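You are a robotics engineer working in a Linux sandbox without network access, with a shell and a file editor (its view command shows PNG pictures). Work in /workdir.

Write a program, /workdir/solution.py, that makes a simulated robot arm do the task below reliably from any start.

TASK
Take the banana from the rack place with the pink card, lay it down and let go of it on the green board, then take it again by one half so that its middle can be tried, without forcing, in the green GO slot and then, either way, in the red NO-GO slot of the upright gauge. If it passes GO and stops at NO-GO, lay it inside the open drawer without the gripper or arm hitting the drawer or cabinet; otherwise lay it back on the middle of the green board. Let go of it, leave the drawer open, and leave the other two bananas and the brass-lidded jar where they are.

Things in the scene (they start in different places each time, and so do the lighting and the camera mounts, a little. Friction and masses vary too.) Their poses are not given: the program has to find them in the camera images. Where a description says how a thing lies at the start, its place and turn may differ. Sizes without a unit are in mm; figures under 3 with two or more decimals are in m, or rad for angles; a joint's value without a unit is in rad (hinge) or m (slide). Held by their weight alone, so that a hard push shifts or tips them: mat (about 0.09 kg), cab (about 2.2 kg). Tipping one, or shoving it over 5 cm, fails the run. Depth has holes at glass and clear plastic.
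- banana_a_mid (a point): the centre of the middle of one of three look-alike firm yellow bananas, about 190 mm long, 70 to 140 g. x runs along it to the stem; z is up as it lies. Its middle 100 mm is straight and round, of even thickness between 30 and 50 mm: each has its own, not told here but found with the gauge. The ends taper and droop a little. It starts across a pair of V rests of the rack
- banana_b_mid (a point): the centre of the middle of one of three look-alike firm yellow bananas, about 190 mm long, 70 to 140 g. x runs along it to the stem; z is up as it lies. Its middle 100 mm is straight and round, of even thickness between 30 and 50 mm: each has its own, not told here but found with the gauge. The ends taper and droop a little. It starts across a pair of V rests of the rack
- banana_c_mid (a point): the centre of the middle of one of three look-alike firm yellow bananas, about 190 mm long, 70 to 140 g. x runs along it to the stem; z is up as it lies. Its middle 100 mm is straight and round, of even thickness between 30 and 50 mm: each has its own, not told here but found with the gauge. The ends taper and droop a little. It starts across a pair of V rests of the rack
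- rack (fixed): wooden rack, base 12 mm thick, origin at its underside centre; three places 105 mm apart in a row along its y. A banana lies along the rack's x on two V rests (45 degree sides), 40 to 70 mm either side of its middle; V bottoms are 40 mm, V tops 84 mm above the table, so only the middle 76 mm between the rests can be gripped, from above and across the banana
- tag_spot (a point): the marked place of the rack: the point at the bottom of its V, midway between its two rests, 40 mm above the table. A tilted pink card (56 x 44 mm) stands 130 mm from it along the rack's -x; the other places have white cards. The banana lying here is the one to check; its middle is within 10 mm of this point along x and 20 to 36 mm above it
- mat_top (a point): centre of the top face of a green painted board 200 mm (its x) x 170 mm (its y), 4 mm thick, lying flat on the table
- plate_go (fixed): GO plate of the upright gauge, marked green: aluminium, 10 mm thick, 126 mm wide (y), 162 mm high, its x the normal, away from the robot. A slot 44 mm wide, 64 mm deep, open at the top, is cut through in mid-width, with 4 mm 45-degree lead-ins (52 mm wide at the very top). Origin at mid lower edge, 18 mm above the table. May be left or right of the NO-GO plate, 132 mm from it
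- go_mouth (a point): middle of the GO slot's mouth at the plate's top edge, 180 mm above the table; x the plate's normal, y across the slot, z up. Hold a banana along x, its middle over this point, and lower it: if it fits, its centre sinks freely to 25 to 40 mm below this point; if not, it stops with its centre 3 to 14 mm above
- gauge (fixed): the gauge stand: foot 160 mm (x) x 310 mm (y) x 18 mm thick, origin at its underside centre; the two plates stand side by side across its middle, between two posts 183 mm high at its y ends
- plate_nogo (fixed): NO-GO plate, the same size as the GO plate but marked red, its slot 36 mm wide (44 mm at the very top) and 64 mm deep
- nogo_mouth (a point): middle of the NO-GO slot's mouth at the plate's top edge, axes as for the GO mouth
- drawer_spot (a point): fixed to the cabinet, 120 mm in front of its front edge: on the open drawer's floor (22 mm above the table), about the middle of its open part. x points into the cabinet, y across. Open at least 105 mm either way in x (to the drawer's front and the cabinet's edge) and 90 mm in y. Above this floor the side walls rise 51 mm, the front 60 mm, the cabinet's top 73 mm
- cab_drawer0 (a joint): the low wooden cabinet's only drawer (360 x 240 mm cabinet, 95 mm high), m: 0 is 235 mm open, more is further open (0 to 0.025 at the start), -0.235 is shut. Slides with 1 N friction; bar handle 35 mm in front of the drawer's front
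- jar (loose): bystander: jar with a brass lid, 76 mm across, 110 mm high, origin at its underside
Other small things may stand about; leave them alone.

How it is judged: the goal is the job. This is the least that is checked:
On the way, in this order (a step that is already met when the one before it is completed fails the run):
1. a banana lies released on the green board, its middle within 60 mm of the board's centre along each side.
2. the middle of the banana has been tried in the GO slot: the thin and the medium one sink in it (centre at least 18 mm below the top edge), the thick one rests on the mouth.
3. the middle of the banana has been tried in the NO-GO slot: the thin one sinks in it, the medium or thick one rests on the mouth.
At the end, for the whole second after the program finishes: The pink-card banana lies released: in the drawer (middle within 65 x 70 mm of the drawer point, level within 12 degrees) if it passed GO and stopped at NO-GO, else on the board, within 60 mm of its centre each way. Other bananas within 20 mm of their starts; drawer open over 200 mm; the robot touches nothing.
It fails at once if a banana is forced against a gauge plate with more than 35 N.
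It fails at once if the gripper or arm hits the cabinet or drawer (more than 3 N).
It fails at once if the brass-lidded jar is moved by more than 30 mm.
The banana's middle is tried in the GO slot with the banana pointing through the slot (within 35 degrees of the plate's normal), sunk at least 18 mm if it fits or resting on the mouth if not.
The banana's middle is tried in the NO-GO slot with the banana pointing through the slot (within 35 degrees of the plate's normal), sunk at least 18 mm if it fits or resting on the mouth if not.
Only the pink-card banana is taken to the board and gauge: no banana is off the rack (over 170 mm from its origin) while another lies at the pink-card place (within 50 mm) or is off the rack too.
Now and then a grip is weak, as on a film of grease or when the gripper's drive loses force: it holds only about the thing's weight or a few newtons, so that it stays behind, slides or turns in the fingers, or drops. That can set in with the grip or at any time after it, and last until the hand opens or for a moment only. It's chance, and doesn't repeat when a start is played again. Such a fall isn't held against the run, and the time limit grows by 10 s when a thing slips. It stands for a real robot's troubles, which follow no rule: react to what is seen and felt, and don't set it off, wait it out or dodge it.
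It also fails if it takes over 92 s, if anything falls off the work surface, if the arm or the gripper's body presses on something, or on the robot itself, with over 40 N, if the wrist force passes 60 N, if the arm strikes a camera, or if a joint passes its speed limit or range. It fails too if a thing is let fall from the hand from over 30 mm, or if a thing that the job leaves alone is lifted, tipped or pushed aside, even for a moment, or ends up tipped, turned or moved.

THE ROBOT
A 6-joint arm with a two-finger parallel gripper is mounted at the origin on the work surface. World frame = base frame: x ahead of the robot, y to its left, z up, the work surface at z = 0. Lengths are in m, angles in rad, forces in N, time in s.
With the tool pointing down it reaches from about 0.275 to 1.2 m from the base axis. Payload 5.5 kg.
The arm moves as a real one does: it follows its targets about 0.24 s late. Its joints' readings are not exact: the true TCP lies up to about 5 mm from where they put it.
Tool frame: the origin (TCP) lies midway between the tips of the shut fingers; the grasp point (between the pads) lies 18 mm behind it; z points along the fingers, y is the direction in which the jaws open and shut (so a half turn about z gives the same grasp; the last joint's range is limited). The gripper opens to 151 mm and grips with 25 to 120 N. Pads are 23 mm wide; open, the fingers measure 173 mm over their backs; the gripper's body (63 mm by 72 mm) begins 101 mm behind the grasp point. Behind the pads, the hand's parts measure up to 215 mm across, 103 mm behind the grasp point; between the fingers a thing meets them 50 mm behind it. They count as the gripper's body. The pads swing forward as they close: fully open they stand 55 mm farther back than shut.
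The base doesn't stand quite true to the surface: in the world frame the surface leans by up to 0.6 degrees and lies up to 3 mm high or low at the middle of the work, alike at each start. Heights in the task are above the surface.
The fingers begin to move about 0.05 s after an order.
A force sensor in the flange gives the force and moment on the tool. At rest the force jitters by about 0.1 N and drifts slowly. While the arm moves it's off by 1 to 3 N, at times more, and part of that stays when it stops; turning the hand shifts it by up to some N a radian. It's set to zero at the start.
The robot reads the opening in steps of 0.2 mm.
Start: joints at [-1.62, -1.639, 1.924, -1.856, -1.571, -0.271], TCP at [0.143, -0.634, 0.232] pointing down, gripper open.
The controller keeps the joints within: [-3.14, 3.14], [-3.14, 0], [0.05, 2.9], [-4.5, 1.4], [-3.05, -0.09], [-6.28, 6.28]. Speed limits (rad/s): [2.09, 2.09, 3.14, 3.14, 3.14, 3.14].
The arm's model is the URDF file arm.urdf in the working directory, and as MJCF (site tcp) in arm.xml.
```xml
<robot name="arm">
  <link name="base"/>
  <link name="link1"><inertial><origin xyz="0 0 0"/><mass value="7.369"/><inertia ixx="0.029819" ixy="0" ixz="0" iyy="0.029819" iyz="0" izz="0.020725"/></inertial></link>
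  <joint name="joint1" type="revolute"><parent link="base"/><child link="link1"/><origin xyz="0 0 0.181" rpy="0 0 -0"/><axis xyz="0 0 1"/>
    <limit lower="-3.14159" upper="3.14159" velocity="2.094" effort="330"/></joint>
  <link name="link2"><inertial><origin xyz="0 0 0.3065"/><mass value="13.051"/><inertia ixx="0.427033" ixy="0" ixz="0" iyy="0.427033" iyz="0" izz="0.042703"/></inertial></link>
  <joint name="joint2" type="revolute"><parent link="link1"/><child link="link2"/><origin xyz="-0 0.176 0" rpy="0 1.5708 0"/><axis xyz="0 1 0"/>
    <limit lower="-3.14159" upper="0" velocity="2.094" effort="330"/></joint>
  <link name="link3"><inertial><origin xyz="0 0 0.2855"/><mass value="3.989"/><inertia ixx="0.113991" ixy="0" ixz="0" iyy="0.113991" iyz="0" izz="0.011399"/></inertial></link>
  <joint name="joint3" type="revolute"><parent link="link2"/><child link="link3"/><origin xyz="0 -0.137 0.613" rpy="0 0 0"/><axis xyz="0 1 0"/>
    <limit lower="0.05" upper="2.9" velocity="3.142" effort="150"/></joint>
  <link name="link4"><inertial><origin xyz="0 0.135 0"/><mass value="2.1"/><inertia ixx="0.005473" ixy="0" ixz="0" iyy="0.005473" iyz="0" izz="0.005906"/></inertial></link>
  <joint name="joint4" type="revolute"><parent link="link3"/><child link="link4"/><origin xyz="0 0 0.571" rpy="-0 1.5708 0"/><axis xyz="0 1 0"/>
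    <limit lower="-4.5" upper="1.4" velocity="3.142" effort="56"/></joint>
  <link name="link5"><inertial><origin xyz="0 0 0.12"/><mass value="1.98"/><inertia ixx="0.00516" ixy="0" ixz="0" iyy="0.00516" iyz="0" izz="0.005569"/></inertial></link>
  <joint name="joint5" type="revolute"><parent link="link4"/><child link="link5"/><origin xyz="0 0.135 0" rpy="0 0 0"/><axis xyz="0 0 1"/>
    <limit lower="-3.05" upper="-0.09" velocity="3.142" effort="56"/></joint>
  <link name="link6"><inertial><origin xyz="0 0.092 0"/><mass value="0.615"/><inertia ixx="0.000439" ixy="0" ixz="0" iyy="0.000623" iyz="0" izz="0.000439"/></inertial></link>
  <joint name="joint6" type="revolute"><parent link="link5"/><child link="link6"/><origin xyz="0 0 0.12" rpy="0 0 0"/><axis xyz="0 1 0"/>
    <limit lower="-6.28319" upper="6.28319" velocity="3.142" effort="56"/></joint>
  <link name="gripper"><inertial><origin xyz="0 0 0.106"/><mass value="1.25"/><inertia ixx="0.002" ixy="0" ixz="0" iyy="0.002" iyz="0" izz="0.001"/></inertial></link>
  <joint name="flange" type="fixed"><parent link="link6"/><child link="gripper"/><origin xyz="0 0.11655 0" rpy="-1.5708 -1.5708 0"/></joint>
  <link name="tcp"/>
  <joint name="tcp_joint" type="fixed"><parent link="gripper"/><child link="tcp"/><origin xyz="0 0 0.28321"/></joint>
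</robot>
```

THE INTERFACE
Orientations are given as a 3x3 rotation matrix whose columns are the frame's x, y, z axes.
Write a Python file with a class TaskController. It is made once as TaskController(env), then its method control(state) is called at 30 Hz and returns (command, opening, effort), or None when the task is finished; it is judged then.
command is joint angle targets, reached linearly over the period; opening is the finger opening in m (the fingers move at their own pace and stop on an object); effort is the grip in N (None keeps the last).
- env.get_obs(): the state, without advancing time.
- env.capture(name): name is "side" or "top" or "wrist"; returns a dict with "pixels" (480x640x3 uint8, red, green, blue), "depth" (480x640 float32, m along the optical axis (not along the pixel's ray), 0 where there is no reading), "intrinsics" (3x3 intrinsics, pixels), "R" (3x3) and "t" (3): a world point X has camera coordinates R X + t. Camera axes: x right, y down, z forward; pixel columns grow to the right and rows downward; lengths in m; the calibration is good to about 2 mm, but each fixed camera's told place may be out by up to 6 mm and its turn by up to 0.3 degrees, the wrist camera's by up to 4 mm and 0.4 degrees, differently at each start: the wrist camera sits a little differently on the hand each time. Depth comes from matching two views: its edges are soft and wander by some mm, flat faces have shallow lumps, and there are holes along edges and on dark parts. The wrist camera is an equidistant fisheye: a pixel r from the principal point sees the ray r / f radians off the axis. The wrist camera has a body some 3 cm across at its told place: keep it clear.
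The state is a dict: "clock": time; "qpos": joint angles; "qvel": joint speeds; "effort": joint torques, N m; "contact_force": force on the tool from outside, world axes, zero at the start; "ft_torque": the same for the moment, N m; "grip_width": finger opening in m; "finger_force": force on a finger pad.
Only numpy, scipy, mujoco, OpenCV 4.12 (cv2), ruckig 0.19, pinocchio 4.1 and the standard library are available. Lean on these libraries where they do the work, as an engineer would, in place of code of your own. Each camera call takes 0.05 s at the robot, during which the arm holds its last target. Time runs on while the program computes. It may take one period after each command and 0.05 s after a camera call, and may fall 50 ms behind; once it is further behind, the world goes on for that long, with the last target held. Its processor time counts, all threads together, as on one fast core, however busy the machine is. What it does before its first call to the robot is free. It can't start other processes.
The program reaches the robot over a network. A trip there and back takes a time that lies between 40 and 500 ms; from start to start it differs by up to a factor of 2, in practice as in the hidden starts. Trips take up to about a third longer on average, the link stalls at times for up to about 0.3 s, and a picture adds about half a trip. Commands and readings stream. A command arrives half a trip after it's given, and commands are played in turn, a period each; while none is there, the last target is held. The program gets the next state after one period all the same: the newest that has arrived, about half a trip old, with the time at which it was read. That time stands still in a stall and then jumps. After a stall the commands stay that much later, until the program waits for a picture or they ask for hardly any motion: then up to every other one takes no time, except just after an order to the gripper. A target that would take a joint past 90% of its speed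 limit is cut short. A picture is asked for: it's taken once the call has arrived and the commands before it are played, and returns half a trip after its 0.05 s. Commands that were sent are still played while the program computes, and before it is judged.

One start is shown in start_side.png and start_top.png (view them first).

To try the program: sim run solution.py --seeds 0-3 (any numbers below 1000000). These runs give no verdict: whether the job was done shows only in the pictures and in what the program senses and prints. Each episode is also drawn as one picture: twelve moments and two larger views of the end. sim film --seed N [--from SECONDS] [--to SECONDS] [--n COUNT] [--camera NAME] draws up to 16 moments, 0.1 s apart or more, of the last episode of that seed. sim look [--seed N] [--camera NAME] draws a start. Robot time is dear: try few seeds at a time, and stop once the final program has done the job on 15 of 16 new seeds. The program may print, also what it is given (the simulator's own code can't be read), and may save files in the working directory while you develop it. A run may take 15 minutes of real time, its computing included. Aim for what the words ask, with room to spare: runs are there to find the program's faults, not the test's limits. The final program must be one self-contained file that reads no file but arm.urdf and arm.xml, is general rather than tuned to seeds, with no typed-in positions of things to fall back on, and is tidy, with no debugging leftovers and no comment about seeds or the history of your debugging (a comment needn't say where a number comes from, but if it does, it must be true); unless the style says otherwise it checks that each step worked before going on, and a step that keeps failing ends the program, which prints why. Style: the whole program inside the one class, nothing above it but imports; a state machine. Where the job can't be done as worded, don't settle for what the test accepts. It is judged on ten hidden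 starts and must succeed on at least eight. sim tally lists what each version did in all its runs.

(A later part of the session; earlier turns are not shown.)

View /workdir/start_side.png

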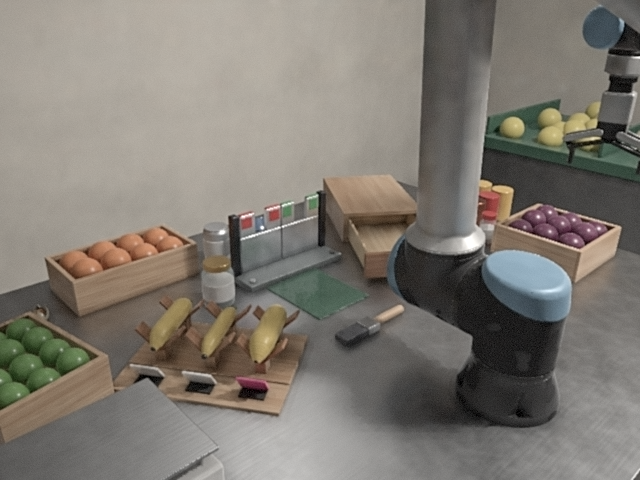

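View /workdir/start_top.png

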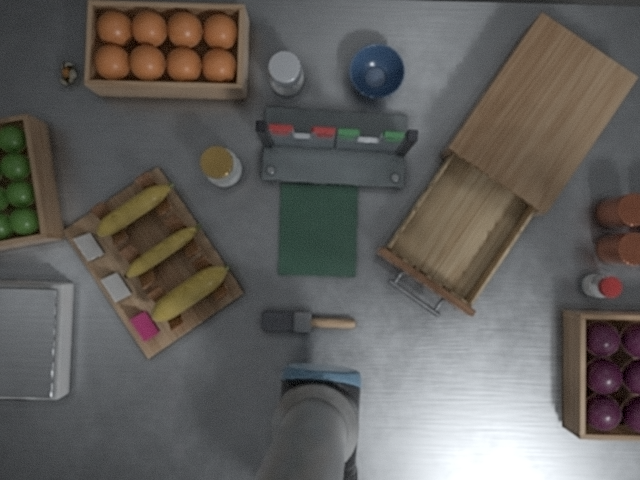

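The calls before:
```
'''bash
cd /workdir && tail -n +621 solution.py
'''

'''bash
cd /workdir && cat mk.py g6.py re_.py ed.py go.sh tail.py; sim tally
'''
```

```text
        view[2] = height
        return view

    def table_z(self, position):
        return self.table[0] * position[0] + self.table[1] * position[1] + self.table[2]

    def hand_pose(self, pose):
        """The hand's pose that puts the held banana's middle at `pose`."""
        yaw = pose[3] + self.heading(self.held.axis)
        return np.r_[pose[:3] - self.tool_rotation(yaw) @ self.held.centre, yaw]

    @staticmethod
    def tip_retreat(opening):
        """How far behind the TCP the swinging fingertips stand."""
        return 0.08 - np.sqrt(0.08 ** 2 - (opening / 2) ** 2)

    def axis_distance(self, points, banana):
        relative = points - banana.centre
        along = np.clip(relative @ banana.axis, -self.BANANA_REACH + 0.015, self.BANANA_REACH - 0.015)
        return np.linalg.norm(relative - along[..., None] * banana.axis, axis=-1)

    def without(self, points, banana, distance):
        return points[self.axis_distance(points, banana) > distance]

    # ----------------------------------------------------------------- planning

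    def nearby(self, points, position, distance):
        return points[np.hypot(*(points[:, :2] - position[:2]).T) < distance]

    def hand_clearance(self, points, pose, opening):
        """Least distance of the points from the open hand, coming down to `pose`."""
        ahead, left = self.local(points, pose)
        up = points[:, 2] - pose[2]
        # Boxes as (centre ahead, half length, half width, height above the TCP).
        parts = [(0.0, 0.012, opening / 2 + 0.011, 0.0),        # pads
                 (0.0, 0.014, opening / 2 + 0.018, 0.042),      # knuckles
                 (0.0, 0.022, opening / 2 + 0.033, 0.063),      # links
                 (0.0, 0.040, opening / 2 + 0.033, 0.115),      # body
                 (self.mount[1][0], 0.025, 0.045, -self.mount[1][2] - 0.025)]   # camera
        gaps = [np.linalg.norm(np.maximum([abs(ahead - centre) - length, abs(left) - width,
                                           bottom - up], 0), axis=0).min(initial=1.0)
                for centre, length, width, bottom in parts]
        return min(gaps)

    def banana_clearance(self, points, pose, radius):
        """Least horizontal distance of the points from a banana laid at `pose`."""
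        ahead, left = self.local(points, pose)
        beyond = np.maximum(abs(ahead) - (self.BANANA_REACH - radius), 0)
        return np.hypot(beyond, left).min(initial=1.0) - radius

    def clear_height(self, start, end):
        """TCP height at which the hand and its load pass over all between two poses."""
        back, front, hang = -0.03, 0.03, 0.0
        if self.held is not None:
            ends = self.held.centre + np.outer([-1, 1], self.held.axis) * self.BANANA_REACH
            back, front = min(back, ends[:, 0].min()), max(front, ends[:, 0].max())
            hang = max(0.0, ends[:, 2].max() + self.thickness / 2)
        span = np.hypot(*(end - start)[:2])
        points = self.nearby(self.obstacles, (start + end) / 2, span / 2 + 0.2)
        height = self.table_z(end) + hang + 0.02
        for pose in np.linspace(start, end, 3 + int(span / 0.03 + abs(end[3] - start[3]) / 0.2)):
            ahead, left = self.local(points, pose)
            below = (ahead > back - 0.015) & (ahead < front + 0.015) & (abs(left) < 0.065)
            beside = (abs(ahead) < 0.055) & (abs(left) < 0.09)
            height = max(height, points[below, 2].max(initial=0) + hang + 0.018,
                         points[beside, 2].max(initial=0) - 0.03)
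        return height

    def plan_grip(self, thickness):
        """Choose the hand's pose on the lying banana that has room and suits the next step."""
        banana = self.banana
        tall = self.obstacles[self.obstacles[:, 2] > self.table_z(banana.centre) + 0.11]
        points = np.vstack([self.surroundings, tall])
        points = self.without(self.nearby(points, banana.centre, 0.2), banana, banana.radius + 0.012)
        opening = thickness + self.FINGER_ROOM
        # The fingertips reach past the axis, but stay well above the underside.
        depth = 0.3 * thickness + self.tip_retreat(thickness)
        for_gauge = self.laid_on_board and self.next_slot() is not None
        options = []
        for axis in (banana.axis, -banana.axis):
            yaw = self.wrap(self.heading(axis) + 0.3) - 0.3
            for back in (0.0, 0.015, self.HALF_GRIP):
                pose = np.r_[banana.centre - back * axis - [0, 0, depth], yaw]
                pose = self.offset(pose, 0.0, self.jaw_centre)
                reachable = np.hypot(*pose[:2]) > self.LEAST_REACH
                room = self.hand_clearance(points, pose, opening) if reachable else 0.0
                detour = (back != self.HALF_GRIP) if for_gauge else back / self.HALF_GRIP
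                turn = abs(yaw - self.goal[3])
                if room > self.LEAST_ROOM:
                    options.append((min(room, 0.01) - 0.01 * detour - 0.001 * turn, pose))
        if not options:
            raise self.Fault("no room for the fingers beside the banana", "LOCATE")
        return max(options, key=lambda option: option[0])[1]

    def plan_place(self, target, thickness, held_back):
        """Choose where the banana's middle goes: as central as room for it and the hand allows."""
        points = self.nearby(self.obstacles, target, 0.2)
        points = points[points[:, 2] > target[2] + 0.012]
        opening = thickness + self.FINGER_ROOM
        ample = 0.02

        def merit(option):
            ahead, left, turn = option
            place = self.offset(target, ahead, left) + [0, 0, 0, turn]

            def room_for_hand(pose, back):
                hand = self.offset(pose, -back) + [0, 0, 0.2 * thickness - 0.002, 0]
                return self.hand_clearance(points, hand, opening)

            room = min(ample, self.banana_clearance(points, place, thickness / 2))
            if room > 0:
                room = min(room, room_for_hand(place, held_back))
            if room > 0 and self.next_slot():
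                room = min(room, max(room_for_hand(place, self.HALF_GRIP),
                                     room_for_hand(place + [0, 0, 0, np.pi], self.HALF_GRIP) - 0.002))
            cost = 0.15 * np.hypot(ahead, left) + 0.004 * abs(turn) + (room < self.LEAST_ROOM)
            return room - cost, room, option, place

        # A coarse grid, then a finer one around its best.
        limits = np.array([self.OFF_CENTRE, self.OFF_CENTRE, 0.8])
        grid = np.array(list(product(np.linspace(-1, 1, 7), repeat=3))) * limits
        best = max(map(merit, grid), key=lambda result: result[0])
        grid = np.clip(best[2] + grid[::2] / 4, -limits, limits)
        _, room, _, place = max(best, *map(merit, grid), key=lambda result: result[0])
        if room < self.LEAST_ROOM:
            raise self.Fault("no spot leaves room for the banana and the fingers", "FAILED")
        return place

    def plan_swing(self, middle):
        """The hand's arc about a tilted banana's low end, ending with its middle at `middle`.

        Returns the pose as a function of the tilt, the present tilt and the arc's radius.
        """
        centre, axis = self.held.centre, self.held.axis
        ahead = (centre - self.PADS) @ axis
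        pivot_depth = np.clip((centre - ahead * axis)[2], -0.025, -0.006)
        side = np.sign(axis[2])
        arm = max(0.03, self.BANANA_REACH - 0.01 + side * ahead)
        flat = middle.copy()
        flat[:3] -= self.tool_rotation(middle[3]) @ [ahead, self.jaw_centre, pivot_depth]

        def swung(angle):
            return self.offset(flat, side * arm * (1 - np.cos(angle))) + [0, 0, arm * np.sin(angle), 0]

        return swung, np.arctan2(abs(axis[2]), axis[0]), arm

    def fit_for_gauge(self):
        """Whether the banana is held level, by one half, with its middle ahead of the pads."""
        return (self.firm and not self.has_slid and 0.028 < self.held.centre[0] < 0.048
                and abs(self.held.axis[2]) < 0.15 and self.held.centre[2] < 0.002)

    def lies_on(self, target):
        """Whether the banana lies level on the board or the drawer's floor, near its middle."""
        banana = self.banana
        ahead, left = self.local(banana.centre, target)
        return (max(abs(ahead), abs(left)) < self.OFF_CENTRE + 0.005 and abs(banana.axis[2]) < 0.14
                and abs(banana.centre[2] - banana.radius - target[2]) < 0.012)

    # --------------------------------------------------------------- perception

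    def look(self):
        yield from self.settle(0.002)
        return self.capture("wrist")

    def capture(self, name):
        """Take a picture and give each pixel its colour, ray and point in the world."""
        raw = self.env.capture(name)
        if name not in self.rays:
            (fx, _, cx), (_, fy, cy), _ = raw["intrinsics"]
            rows, columns = np.indices(raw["depth"].shape)
            x, y = (columns - cx) / fx, (rows - cy) / fy
            if name == "wrist":
                angle = np.hypot(x, y) + 1e-9
                x, y = x * np.tan(angle) / angle, y * np.tan(angle) / angle
            self.rays[name] = np.dstack([x, y, np.ones_like(x)]).astype(np.float32)
        shot = SimpleNamespace(rgb=raw["pixels"], valid=raw["depth"] > 0, rotation=raw["R"].T,
                               origin=-raw["R"].T @ raw["t"],
                               rays=cv2.transform(self.rays[name], raw["R"].T))
        shot.points = shot.rays * raw["depth"][..., None] + shot.origin.astype(np.float32)
        shot.hue, shot.saturation, shot.value = cv2.split(cv2.cvtColor(shot.rgb, cv2.COLOR_RGB2HSV))
        shot.table = self.fit_table(shot) if self.obstacles is None else self.table
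        shot.height = shot.points @ np.float32([*-shot.table[:2], 1]) - np.float32(shot.table[2])
        return shot

    @staticmethod
    def fit_table(shot):
        points = shot.points[::5, ::5][shot.valid[::5, ::5]]
        points = points[abs(points[:, 2]) < 0.02].astype(float)
        design = np.c_[points[:, :2], np.ones(len(points))]
        plane = np.array([0, 0, np.median(points[:, 2])])
        for band in (0.01, 0.006, 0.004, 0.004):
            flat = abs(points[:, 2] - design @ plane) < band
            plane = np.linalg.lstsq(design[flat], points[flat, 2], rcond=None)[0]
        return plane

    @staticmethod
    def on_level(shot, mask, z):
        """Where the masked pixels' rays meet a horizontal plane."""
        rays = shot.rays[mask]
        return shot.origin + rays * ((z - shot.origin[2]) / rays[:, 2:])

    @staticmethod
    def blobs(mask, least_area):
        """The connected parts of a mask, largest first."""
        _, labels, stats, _ = cv2.connectedComponentsWithStats(mask.astype(np.uint8))
        areas = stats[1:, cv2.CC_STAT_AREA]
        return [labels == 1 + index for index in np.argsort(-areas) if areas[index] >= least_area]

    @staticmethod
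    def grow(mask, pixels):
        kernel = np.ones((2 * abs(pixels) + 1,) * 2, np.uint8)
        return (cv2.dilate if pixels > 0 else cv2.erode)(mask.astype(np.uint8), kernel) > 0

    @staticmethod
    def coloured(shot, hues, saturation):
        return (((shot.hue.astype(np.int16) - hues[0]) % 180 <= (hues[1] - hues[0]) % 180)
                & (shot.saturation > saturation) & (shot.value > 30))

    def paint(self, shot, slot):
        return self.coloured(shot, (45, 85), 40) if slot == "GO" else self.coloured(shot, (168, 8), 60)

    def yellow_but_others(self, shot):
        """Yellow pixels, without those on the two bananas that stay on the rack."""
        _, green, blue = cv2.split(shot.rgb)
        tinted = (shot.hue >= 18) & (shot.hue <= 32) & (shot.value > 40)
        mask = tinted & (cv2.subtract(green, blue) > 0.31 * shot.value.astype(np.float32))
        for other in self.others:
            mask[mask] = self.axis_distance(shot.points[mask], other) > 0.036
        # Highlights are pale: bridge them where the tint is right, and fill what they enclose.
        mask = self.grow(self.grow(mask, -1), 1)
        mask = self.grow(self.grow(mask, 2), -2) | (self.grow(self.grow(mask, 10), -10) & tinted)
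        filled = mask.astype(np.uint8)
        contours, _ = cv2.findContours(filled, cv2.RETR_EXTERNAL, cv2.CHAIN_APPROX_SIMPLE)
        return cv2.drawContours(filled, contours, -1, 1, cv2.FILLED) > 0

    def standing_points(self, shot, ignored=False):
        """Points on the things that stand on the table, thinned out, without the robot."""
        distance = np.linalg.norm(shot.points - shot.origin, axis=2)
        robot = shot.valid & ((shot.height > 0.2) | (distance < 0.26))
        keep = shot.valid & (shot.height > 0.008 + 0.007 * distance) & ~self.grow(robot | ignored, 7)
        points = shot.points[keep]
        points = points[np.argsort(-points[:, 2])]
        cells = np.floor(points[:, :2] / 0.005).astype(int) @ [1000, 1]
        return points[np.unique(cells, return_index=True)[1]].astype(float)

    def rough_banana(self, points):
        centre = points.mean(axis=0, dtype=float)
        axes = np.linalg.eigh(np.cov(points.T))[1]
        low, high = np.percentile((points - centre) @ axes, [1, 99], axis=0)
        return SimpleNamespace(centre=centre + axes[:, 2] * (low + high)[2] / 2 - [0, 0, 0.012],
                               axis=axes[:, 2], size=high - low, radius=0.02)

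    def long_things(self, shot, mask):
        """The parts of a mask that have about a banana's size."""
        clouds = [shot.points[self.grow(blob, -1) & shot.valid] for blob in self.blobs(mask, 250)]
        found = [self.rough_banana(points) for points in clouds if len(points) > 100]
        return [thing for thing in found if 0.085 < thing.size[2] < 0.22 and thing.size[1] < 0.06]

    def find_marked_banana(self, shot):
        """The banana on the rack that points at the pink card, and the other two."""
        pink = self.coloured(shot, (152, 177), 70) & shot.valid & (shot.height < 0.07)
        cards = np.array([np.median(shot.points[blob], axis=0) for blob in self.blobs(pink, 80)])
        raised = ~shot.valid | (abs(shot.height - 0.08) < 0.035)
        findings = []
        for least_hue in (20, 22, 18):      # the light's colour moves the line between wood and peel
            bananas = self.long_things(shot, self.coloured(shot, (least_hue, 34), 60) & raised)
            for banana in bananas:
                pose = np.r_[banana.centre, self.heading(banana.axis)]
                ahead, left = self.local(cards.reshape(-1, 3), pose)
                if np.any((abs(abs(ahead) - 0.13) < 0.045) & (abs(left) < 0.035)):
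                    findings.append((banana, [other for other in bananas if other is not banana and np.all(
                        np.abs(self.local(other.centre, pose)) < [0.06, 0.24])]))
        if not findings:
            raise self.Fault("found no banana at a pink card", "SURVEY")
        return max(findings, key=lambda finding: len(finding[1]))

    def find_gauge(self, shot):
        """Both mouths, roughly, from the paint on the plates' tops."""
        high = shot.valid & (abs(shot.height - self.PLATE_TOP + 0.01) < 0.03)
        green, red = (shot.points[high & self.paint(shot, name)] for name in self.SLOT_WIDTH)
        if len(green) > 20:
            red = self.nearby(red, np.median(green, axis=0), 0.22)
        if min(len(green), len(red)) <= 20:
            raise self.Fault("found no gauge", "SURVEY")
        centres = [np.percentile(points, [3, 97], axis=0).mean(axis=0) for points in (green, red)]
        yaw = self.outward(self.heading(centres[0] - centres[1]) + np.pi / 2)
        return {name: np.r_[centre[:2], self.table_z(centre) + self.PLATE_TOP, yaw]
                for name, centre in zip(self.SLOT_WIDTH, centres)}

    def fit_edge(self, points, pose, spans):
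        """Move `pose` onto the points' near edge, sampled at the given distances to its left."""
        ahead, left = self.local(points, pose)
        strips = [(span, ahead[abs(left - span) < 0.002]) for span in spans]
        edge = np.array([(span, strip.min()) for span, strip in strips if len(strip) > 2])
        if len(edge) < len(spans) / 3:
            return None
        slope, shift = least_squares(lambda p: p[0] * edge[:, 0] + p[1] - edge[:, 1],
                                     [0, np.median(edge[:, 1])], loss="soft_l1", f_scale=0.0005).x
        return self.offset(pose, shift) - [0, 0, 0, np.arctan(slope)]

    def find_mouth(self, shot, name):
        """A slot's mouth, from the near edge and outer ends of its plate's painted top, or None."""
        pose = self.mouths[name].copy()
        paint = self.paint(shot, name)
        ahead, left = self.local(self.on_level(shot, paint, pose[2]), pose)
        paint[paint] = (abs(ahead) < 0.025) & (abs(left) < 0.085)
        paint &= ~shot.valid | (shot.height > 0.1)
        tops = shot.points[self.grow(paint, -2) & shot.valid][:, 2]
        if len(tops) < 50:
            return None
        pose[2] = np.median(tops[tops > np.percentile(tops, 90) - 0.003])
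        # Colour bleeds over the edges: they lie where it is at half its strength.
        strength = cv2.absdiff(shot.rgb[..., 0], shot.rgb[..., 1])[paint]
        points = self.on_level(shot, paint, pose[2])[strength > np.percentile(strength, 85) / 2]
        for _ in range(2):
            spans = np.arange(0.034, 0.060, 0.004)
            pose = self.fit_edge(points, pose, np.r_[spans, -spans])
            if pose is None:
                return None
            ahead, left = self.local(points, pose)
            low, high = np.percentile(left[(ahead > 0.002) & (ahead < 0.008)], [0.5, 99.5])
            pose = self.offset(pose, 0.0, (low + high) / 2)
        if abs(high - low - self.PLATE_WIDTH) > 0.004:
            return None
        return self.offset(pose, self.PLATE_THICKNESS / 2)

    def cabinet_top(self, shot):
        level = shot.valid & (abs(shot.height - self.CABINET_TOP) < 0.009)
        flat = self.grow(self.grow(level & self.coloured(shot, (6, 26), 40), 1), -1)
        return self.grow(self.grow(flat, -5), 5) & level

    def find_cabinet(self, shot):
        """The middle of the cabinet's front edge, roughly, heading into the cabinet."""
        floor = shot.points[self.coloured(shot, (6, 30), 40) & shot.valid
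                            & (abs(shot.height - self.DRAWER_FLOOR) < 0.007)]
        for blob in self.blobs(self.cabinet_top(shot), 5000)[:1]:
            centre, size, angle = cv2.minAreaRect(shot.points[blob][:, :2].copy())
            yaw = np.radians(angle) + (np.pi / 2 if size[1] > size[0] else 0)
            ends = [self.offset(np.r_[centre, 0, yaw + turn], -max(size) / 2) for turn in (0, np.pi)]
            front = max(ends, key=lambda end: len(
                self.nearby(floor, self.offset(end, -self.DRAWER_SPOT), 0.09)))
            if abs(min(size) - 0.24) < 0.03:
                return np.r_[front[:3], self.wrap(front[3])]
        raise self.Fault("found no cabinet", "SURVEY")

    def find_drawer(self, shot, edge):
        """The middle of the open drawer's floor, given the cabinet's front edge roughly."""
        top = shot.points[self.cabinet_top(shot)]
        ahead, left = self.local(top, edge)
        top = top[(abs(ahead - 0.02) < 0.05) & (abs(left) < 0.15)]
        edge = self.fit_edge(top, edge, np.arange(-0.08, 0.081, 0.008))
        if edge is None:
            raise self.Fault("can't see the cabinet's front edge", self.state)
        ahead, left = self.local(top, edge)
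        edge = self.offset(edge, 0.0, np.percentile(left[abs(ahead - 0.015) < 0.01], [1, 99]).mean())
        spot = self.offset(edge, -self.DRAWER_SPOT)
        spot[2] = shot.table @ [*spot[:2], 1.0] + self.DRAWER_FLOOR
        return spot

    def find_board(self, shots):
        """The board's top. The drawer may hide a part of it."""
        points = []
        for shot in shots:
            green = self.coloured(shot, (55, 92), 35) & (~shot.valid | (abs(shot.height) < 0.014))
            points += [shot.points[blob & shot.valid] for blob in
                       self.blobs(self.grow(self.grow(green, -2), 2), 2000)[:1]]
        if not points:
            raise self.Fault("found no green board", "SURVEY")
        centre, size, angle = cv2.minAreaRect(np.vstack(points)[:, :2].copy())
        yaw = self.outward(np.radians(angle) + (np.pi / 2 if size[1] > size[0] else 0))
        board = np.r_[centre, self.table_z(centre) + self.BOARD_HEIGHT, yaw]
        hidden = np.maximum(np.subtract(self.BOARD_SIZE, sorted(size, reverse=True)), 0)
        return self.offset(board, *(np.sign(self.local(self.drawer, board)) * hidden / 2))

    def tool_frame(self, shot):
        """The tool's rotation and position when a wrist picture was taken."""
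        rotation = shot.rotation @ self.mount[0].T
        return rotation, shot.origin - rotation @ self.mount[1]

    def find_jaw_centre(self, shot):
        """The wrist camera's sideways error, from the inner faces of the open pads."""
        rotation, position = self.tool_frame(shot)
        x, y, z = ((shot.points[shot.valid] - position) @ rotation).T
        pads = y[(abs(x) < 0.008) & (abs(z + 0.032) < 0.01) & (abs(abs(y) - self.opening / 2) < 0.008)]
        if min(np.sum(pads < 0), np.sum(pads > 0)) < 20:
            return 0.0
        return (np.median(pads[pads < 0]) + np.median(pads[pads > 0])) / 2

    @staticmethod
    def pass_axis(shot, rays, centre, axis):
        """For rays: how far along a banana's axis, and how far beside it, they pass."""
        across = np.cross(rays, axis)
        size = np.linalg.norm(across, axis=1)
        to_camera = shot.origin - centre
        return -np.cross(rays, across) @ to_camera / size ** 2, across @ to_camera / size

    def fit_cylinder(self, shot, points, outline, banana, stretch):
        """Refine a banana's axis and radius from depth and outline along a stretch of it."""
        centre, axis = banana.centre, banana.axis
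        along = (points - centre) @ axis
        points = points[(along > stretch[0]) & (along < stretch[1])]
        points = points[::len(points) // 400 + 1]
        along, beside = self.pass_axis(shot, outline, centre, axis)
        outline = outline[(along > stretch[0]) & (along < stretch[1]) & (abs(beside) > 0.008)]
        if len(points) < 50:
            return False
        normals = np.linalg.svd(axis[None])[2][1:]

        def unpack(p):
            tilted = axis + p[2:4] @ normals
            return centre + p[:2] @ normals, tilted / np.linalg.norm(tilted), p[4]

        def residuals(p):
            middle, direction, radius = unpack(p)
            return np.r_[np.linalg.norm(np.cross(points - middle, direction), axis=1) - radius,
                         abs(self.pass_axis(shot, outline, middle, direction)[1]) - radius,
                         20 * (radius - self.thickness / 2) if self.thickness else 0.0]

        fit = least_squares(residuals, [0, 0, 0, 0, banana.radius], loss="soft_l1", f_scale=0.0005,
                            x_scale=[0.01, 0.01, 0.3, 0.3, 0.01], max_nfev=20)
        banana.centre, banana.axis, banana.radius = unpack(fit.x)
        return np.median(abs(fit.fun)) < 0.002

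    def shoulders(self, shot, blob, banana):
        """Where along its axis the banana's outline narrows to 70 % at either end."""
        along, beside = self.pass_axis(shot, shot.rays[blob], banana.centre, banana.axis)
        stations = np.round(along / 0.002).astype(int)
        index = stations - stations.min()
        low, high = np.full(index.max() + 1, 1.0), np.full(index.max() + 1, -1.0)
        np.minimum.at(low, index, beside)
        np.maximum.at(high, index, beside)
        wide = np.flatnonzero(high - low > 1.4 * banana.radius) + stations.min()
        return (wide[0] * 0.002, wide[-1] * 0.002) if len(wide) else (0.0, 0.0)

    def banana_pixels(self, shot, near, distance):
        """Mask, surface points and outline rays of the yellow thing at a point."""
        for blob in self.blobs(self.yellow_but_others(shot), 600):
            points = shot.points[self.grow(blob, -3) & shot.valid].astype(float)
            if np.sum(np.linalg.norm(points - near, axis=1) < distance) > 100:
                return blob, points, shot.rays[blob & ~self.grow(blob, -1)].astype(float)
        return None

    def fit_banana(self, shot, blob, points, outline):
        """The lying banana and the span between its shoulders, which is 0 if the fit is poor."""
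        banana = self.rough_banana(points)
        for _ in range(2):
            fitted = self.fit_cylinder(shot, points, outline, banana, (-0.038, 0.038))
            low, high = self.shoulders(shot, blob, banana)
            banana.centre = banana.centre + banana.axis * (low + high) / 2
        if not (fitted and 0.012 < banana.radius < 0.028):
            return self.rough_banana(points), 0.0
        return banana, high - low

    def see_held(self, shot):
        """Measure the banana in the hand; its axis points to the camera's side."""
        rotation, position = self.tool_frame(shot)
        pads = position + rotation @ self.PADS
        width = self.obs["grip_width"]
        pixels = self.banana_pixels(shot, pads, 0.06) if width > 0.005 else None
        if pixels is None:
            gripping = width > 0.005 and self.obs["finger_force"] > self.LOOSE_GRIP
            raise self.Fault("no banana to be seen in the hand", "CHECK_GRIP" if gripping else "SEARCH")
        blob, points, outline = pixels
        banana = self.rough_banana(points)
        if abs(banana.axis[2]) > 0.45:
            self.held = self.hanging_banana(shot, points)
            return
        banana.axis = banana.axis * np.sign(banana.axis @ rotation[:, 0])
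        banana.centre += banana.axis * ((pads - banana.centre) @ banana.axis)
        banana.radius = self.thickness / 2
        front = self.shoulders(shot, blob, banana)[1]
        for _ in range(2):
            self.fit_cylinder(shot, points, outline, banana, (0.015, max(0.045, front - 0.025)))
        front = self.shoulders(shot, blob, banana)[1]
        middle = banana.centre + banana.axis * (front - self.shoulder)
        self.held = SimpleNamespace(centre=(middle - position) @ rotation, axis=banana.axis @ rotation)

    def hanging_banana(self, shot, yellow_points):
        """A steeply tilted banana in the tool frame, from its upper end and its flank.

        The flank is seen at a grazing angle and looks pale, so depth has to pick it out.
        """
        rotation, position = self.tool_frame(shot)
        yellow = (yellow_points - position) @ rotation - self.PADS
        upper_end = yellow[yellow[:, 2] <= np.percentile(yellow[:, 2], 1)].mean(axis=0) * [1, 0, 1]
        axis = -upper_end / np.linalg.norm(upper_end)
        pale = self.coloured(shot, (12, 50), 25) & shot.valid & (shot.height > 0.03)
        points = (shot.points[pale] - position) @ rotation - self.PADS
        along = points @ axis
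        flank = points[(abs(points[:, 1] - self.jaw_centre) < 0.2 * self.thickness)
                       & (np.linalg.norm(np.cross(points, axis), axis=1) < 0.045)
                       & (along > -0.01) & (along < 0.07)]
        if len(flank) > 50:
            x, z = np.linalg.eigh(np.cov(flank[:, ::2].T))[1][:, 1]
            axis = np.array([x, 0.0, z]) * np.sign(z)
        centre = self.PADS + axis * (upper_end @ axis + self.shoulder + 0.014)
        return SimpleNamespace(centre=centre, axis=axis if axis[0] > -0.3 else -axis)
```

```text
from u import *
import solution,sys
def load(k):
    r=pickle.load(open(f'd/r{k}.pkl','rb'))
    for c in r['caps']: c[3]['depth']=c[3]['depth'].astype('float32')/(2e4 if c[3]['depth'].dtype=='uint16' else 1)
    return r
class Env:
    def __init__(s,r): s.r=r
    def get_obs(s): return s.r['log'][0][0]
    def capture(s,n): return s.cur
def ctl(r):
    e=Env(r);c=solution.TaskController(e);w=r['caps'][0][3]
    p,R=c.forward(r['log'][0][0]['qpos']);c.mount=(R.T@w['R'].T,R.T@(-w['R'].T@w['t']-p))
    def shot(i):
        e.cur=r['caps'][i][3];return c.capture(r['caps'][i][2])
    return c,shot
if __name__=='__main__':
    rows=[]
    for k,idx in ((13655,(4,)),(9134,(4,5,7,8,10,12)),(13627,(5,))):
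        r=load(k);c,shot=ctl(r)
        for i in idx:
            s=shot(i);m=c.yellow_but_others(s);im=s.rgb[...,::-1].copy();im[m&~c.grow(m,-1)]=(255,0,0)
            h=cv2.applyColorMap(np.clip((s.hue.astype(int)-10)*12,0,255).astype('uint8'),cv2.COLORMAP_TURBO)
            rows.append(np.vstack([im[:400,150:450],h[:400,150:450],hm(r['caps'][i][3])[:400,150:450]]))
    cv2.imwrite('m.png',np.hstack(rows))
from mk import *
r=load(28725);c,shot=ctl(r);t=shot(1);c.table=t.table;c.mouths=c.find_gauge(t);print(c.mouths);ims=[]
for i in (3,7):
    s=shot(i);im=s.rgb[...,::-1].copy();m=c.paint(s,'NO-GO');o=im.copy();o[m&~c.grow(m,-1)]=255;ims+=[im[100:260],o[100:260]];print(c.find_mouth(s,'GO'))
cv2.imwrite('m.png',cv2.resize(np.vstack(ims),None,fx=2.5,fy=2.5))
from mk import *
import os
def replay(k,verbose=True):
    r=load(k);c,shot=ctl(r);print('==',k)
    L=r['log'];T=np.array([l[0]['clock'] for l in L])
    c.capture_=c.capture
    def run(g,caps):
        it=iter(caps)
        def cap(n):
            return r['caps'][next(it)][3]
        c.env.capture=cap
        def none(*a,**k): return; yield
        c.move=c.settle=c.travel=none
        for _ in g: pass
    run(c.survey(),[0,1]);run(c.inspect(),[2,3,4]);c.env.capture=lambda n:c.env.cur;print('ban',c.banana.centre,c.banana.size,[o.centre for o in c.others],'board',c.board)
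    for i in range(5,len(r['caps'])):
        t,state,n,_=r['caps'][i];c.obs=L[max(0,np.searchsorted(T,t)-1)][0];s=shot(i)
        try:
            if state=='LOCATE':
                near=c.banana.centre if i==5 else c.tool_frame(s)[1]+c.tool_frame(s)[0]@[.045,0,.1]
                px=c.banana_pixels(s,near,.08);b,ok=c.fit_banana(s,*px);c.banana=b;c.surroundings=c.standing_points(s,px[0]);c.goal[3]=c.heading(c.tool_frame(s)[0][:,0]);c.laid_on_board=i>5
                p=c.plan_grip(2*b.radius);pts=c.without(c.nearby(c.surroundings,b.centre,.2),b,b.radius+.012)
                print('%.1f'%t,state,ok,b.centre*1e3,'d %.1f'%(b.radius*2e3),'h %.1f'%((b.centre[2]-c.table_z(b.centre))*1e3),'grip',p,'room %.1f'%(1e3*c.hand_clearance(pts,p,2*b.radius+.024)))
            elif state!='SEARCH':
                c.thickness=c.thickness or c.obs['grip_width']+5e-5*c.obs['finger_force']+.0005
                c.see_held(s);print('%.1f'%t,state,(c.held.centre*1e3).round(1),c.held.axis.round(3),'jaw %.1f'%(c.jaw_centre*1e3))
        except c.Fault as e: print(t,state,e)
    return c,r,shot
if __name__=='__main__':
    for k in sys.argv[1:]: replay(k)
s=open('solution.py').read()
def rep(a,b):
    global s
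    assert s.count(a)==1,(s.count(a),a)
    s=s.replace(a,b)
def between(a,b,new):
    global s
    i=s.index(a);j=s.index(b,i) if b else len(s)
    s=s[:i]+new+s[j:]
def save(): open('solution.py','w').write(s)
cat solution.py tail.py $2 > dev.py; sim run dev.py --seeds $1

import pickle as _p, os as _os, time as _t
_Base=TaskController
class TaskController(_Base):
    def __init__(s,env):
        s._log=[];s._caps=[];s._ev=[]
        class E:
            def get_obs(_): return env.get_obs()
            def capture(_,n):
                r=env.capture(n);s._caps.append((s.obs['clock'],s.state,n,dict(r)));return r
        super().__init__(E())
    def enter(s,n):
        s._ev.append(f"{n}@{s.obs['clock']:.1f}");super().enter(n)
    def see_held(s,shot):
        super().see_held(shot);print(f"   {s.obs['clock']:.1f} held",(s.held.centre*1000).round(1),s.held.axis.round(3),'w %.1f jaw %.1f'%(s.obs['grip_width']*1000,s.jaw_centre*1000))
    def find_mouth(s,shot,n,*a):
        r=super().find_mouth(shot,n,*a);print('   mouth',n,r if r is None else r.round(4));return r
    def fit_banana(s,*a):
        b,ok=super().fit_banana(*a)
        print('   banana %.3f'%ok,b.centre.round(4),b.axis.round(3),'d %.1f sh %.0f'%(b.radius*2000,(s.shoulder or 0)*1000))
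        return b,ok
    def plan_place(s,T,th,hb):
        t=_t.process_time();r=super().plan_place(T,th,hb);print('   place',r.round(3),'target',T.round(3),'cpu %.2f'%(_t.process_time()-t),'room ban %.1f hand %.1f'%(1e3*s.banana_clearance(s.obstacles[s.obstacles[:,2]>T[2]+.012],r,th/2),1e3*s.hand_clearance(s.obstacles[s.obstacles[:,2]>T[2]+.012],s.offset(r,-hb)+[0,0,.005,0],th+.014)));return r
    def plan_grip(s,th):
        p=super().plan_grip(th);b=s.banana
        print('   grip',p.round(3),'room %.1f'%(1e3*s.hand_clearance(s.without(s.surroundings,b,b.radius+.012),p,2*b.radius+.014)));return p
    def control(s,st):
        try: r=super().control(st)
        except Exception:
            import traceback;traceback.print_exc();print(traceback.format_exc());r=None
        s._log.append((st,s.state,s.commanded(),s.measured(),s.opening))
        if r is None:
            print(' '.join(s._ev),'thick',s.thickness)
            F=np.array([l[0]['contact_force'] for l in s._log]);T=[l[0]['clock'] for l in s._log]
            D=np.array([np.linalg.norm(F[i]-np.median(F[max(0,i-60):i+1],0)) for i in range(len(F))])
            print('   force peaks',[(round(T[i],1),s._log[i][1],round(float(D[i]),1)) for i in range(len(F)) if D[i]>6 and D[i]==D[max(0,i-30):i+30].max()])
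            k=int(abs([c for c in s._caps if c[2]=='top'][0][3]['t'][0])*1e6)
            for c in s._caps: c[3]['depth']=(np.clip(c[3]['depth'],0,3.2)*2e4).astype('uint16')
            _p.dump({'log':s._log,'caps':s._caps[:38]},open(f'/workdir/d/r{k}.pkl','wb'));print('saved',k)
        return r
versions 1-2: 6 runs
version 3, dev.py: 2 runs, on seeds 0-1; peak wrist force 34 N, highest fall 0 mm, largest shift of a thing to be left alone 0 mm
version 4, dev.py: 4 runs, on seeds 2-5; peak wrist force 22 N, highest fall 0 mm, largest shift of a thing to be left alone 0 mm
version 5, dev.py: 4 runs, on seeds 13,18,22,37; peak wrist force 30 N, highest fall 7 mm, largest shift of a thing to be left alone 0 mm
version 6, dev.py: 3 runs, on seeds 22,30,37; peak wrist force 21 N, highest fall 0 mm, largest shift of a thing to be left alone 0 mm
version 7, dev.py: 1 runs, on seeds 13; peak wrist force 15 N, highest fall 0 mm, largest shift of a thing to be left alone 0 mm
version 8, dev.py: 1 runs, on seeds 3; peak wrist force 9 N, highest fall 26 mm, largest shift of a thing to be left alone 0 mm
version 9, dev.py: 1 runs, on seeds 13; peak wrist force 16 N, highest fall 0 mm, largest shift of a thing to be left alone 0 mm
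version 10, dev.py: 1 runs, on seeds 4; peak wrist force 38 N, highest fall 55 mm, largest shift of a thing to be left alone 25 mm
version 11, dev.py: 1 runs, on seeds 13; peak wrist force 37 N, highest fall 2 mm, largest shift of a thing to be left alone 8 mm
version 12, dev.py: 1 runs, on seeds 13; peak wrist force 16 N, highest fall 0 mm, largest shift of a thing to be left alone 0 mm
version 13, dev.py: 1 runs, on seeds 13; peak wrist force 23 N, highest fall 0 mm, largest shift of a thing to be left alone 0 mm
version 14, dev.py: 8 runs, on seeds 100-107; peak wrist force 22 N, highest fall 0 mm, largest shift of a thing to be left alone 0 mm
The program as it stands hasn't run.
```

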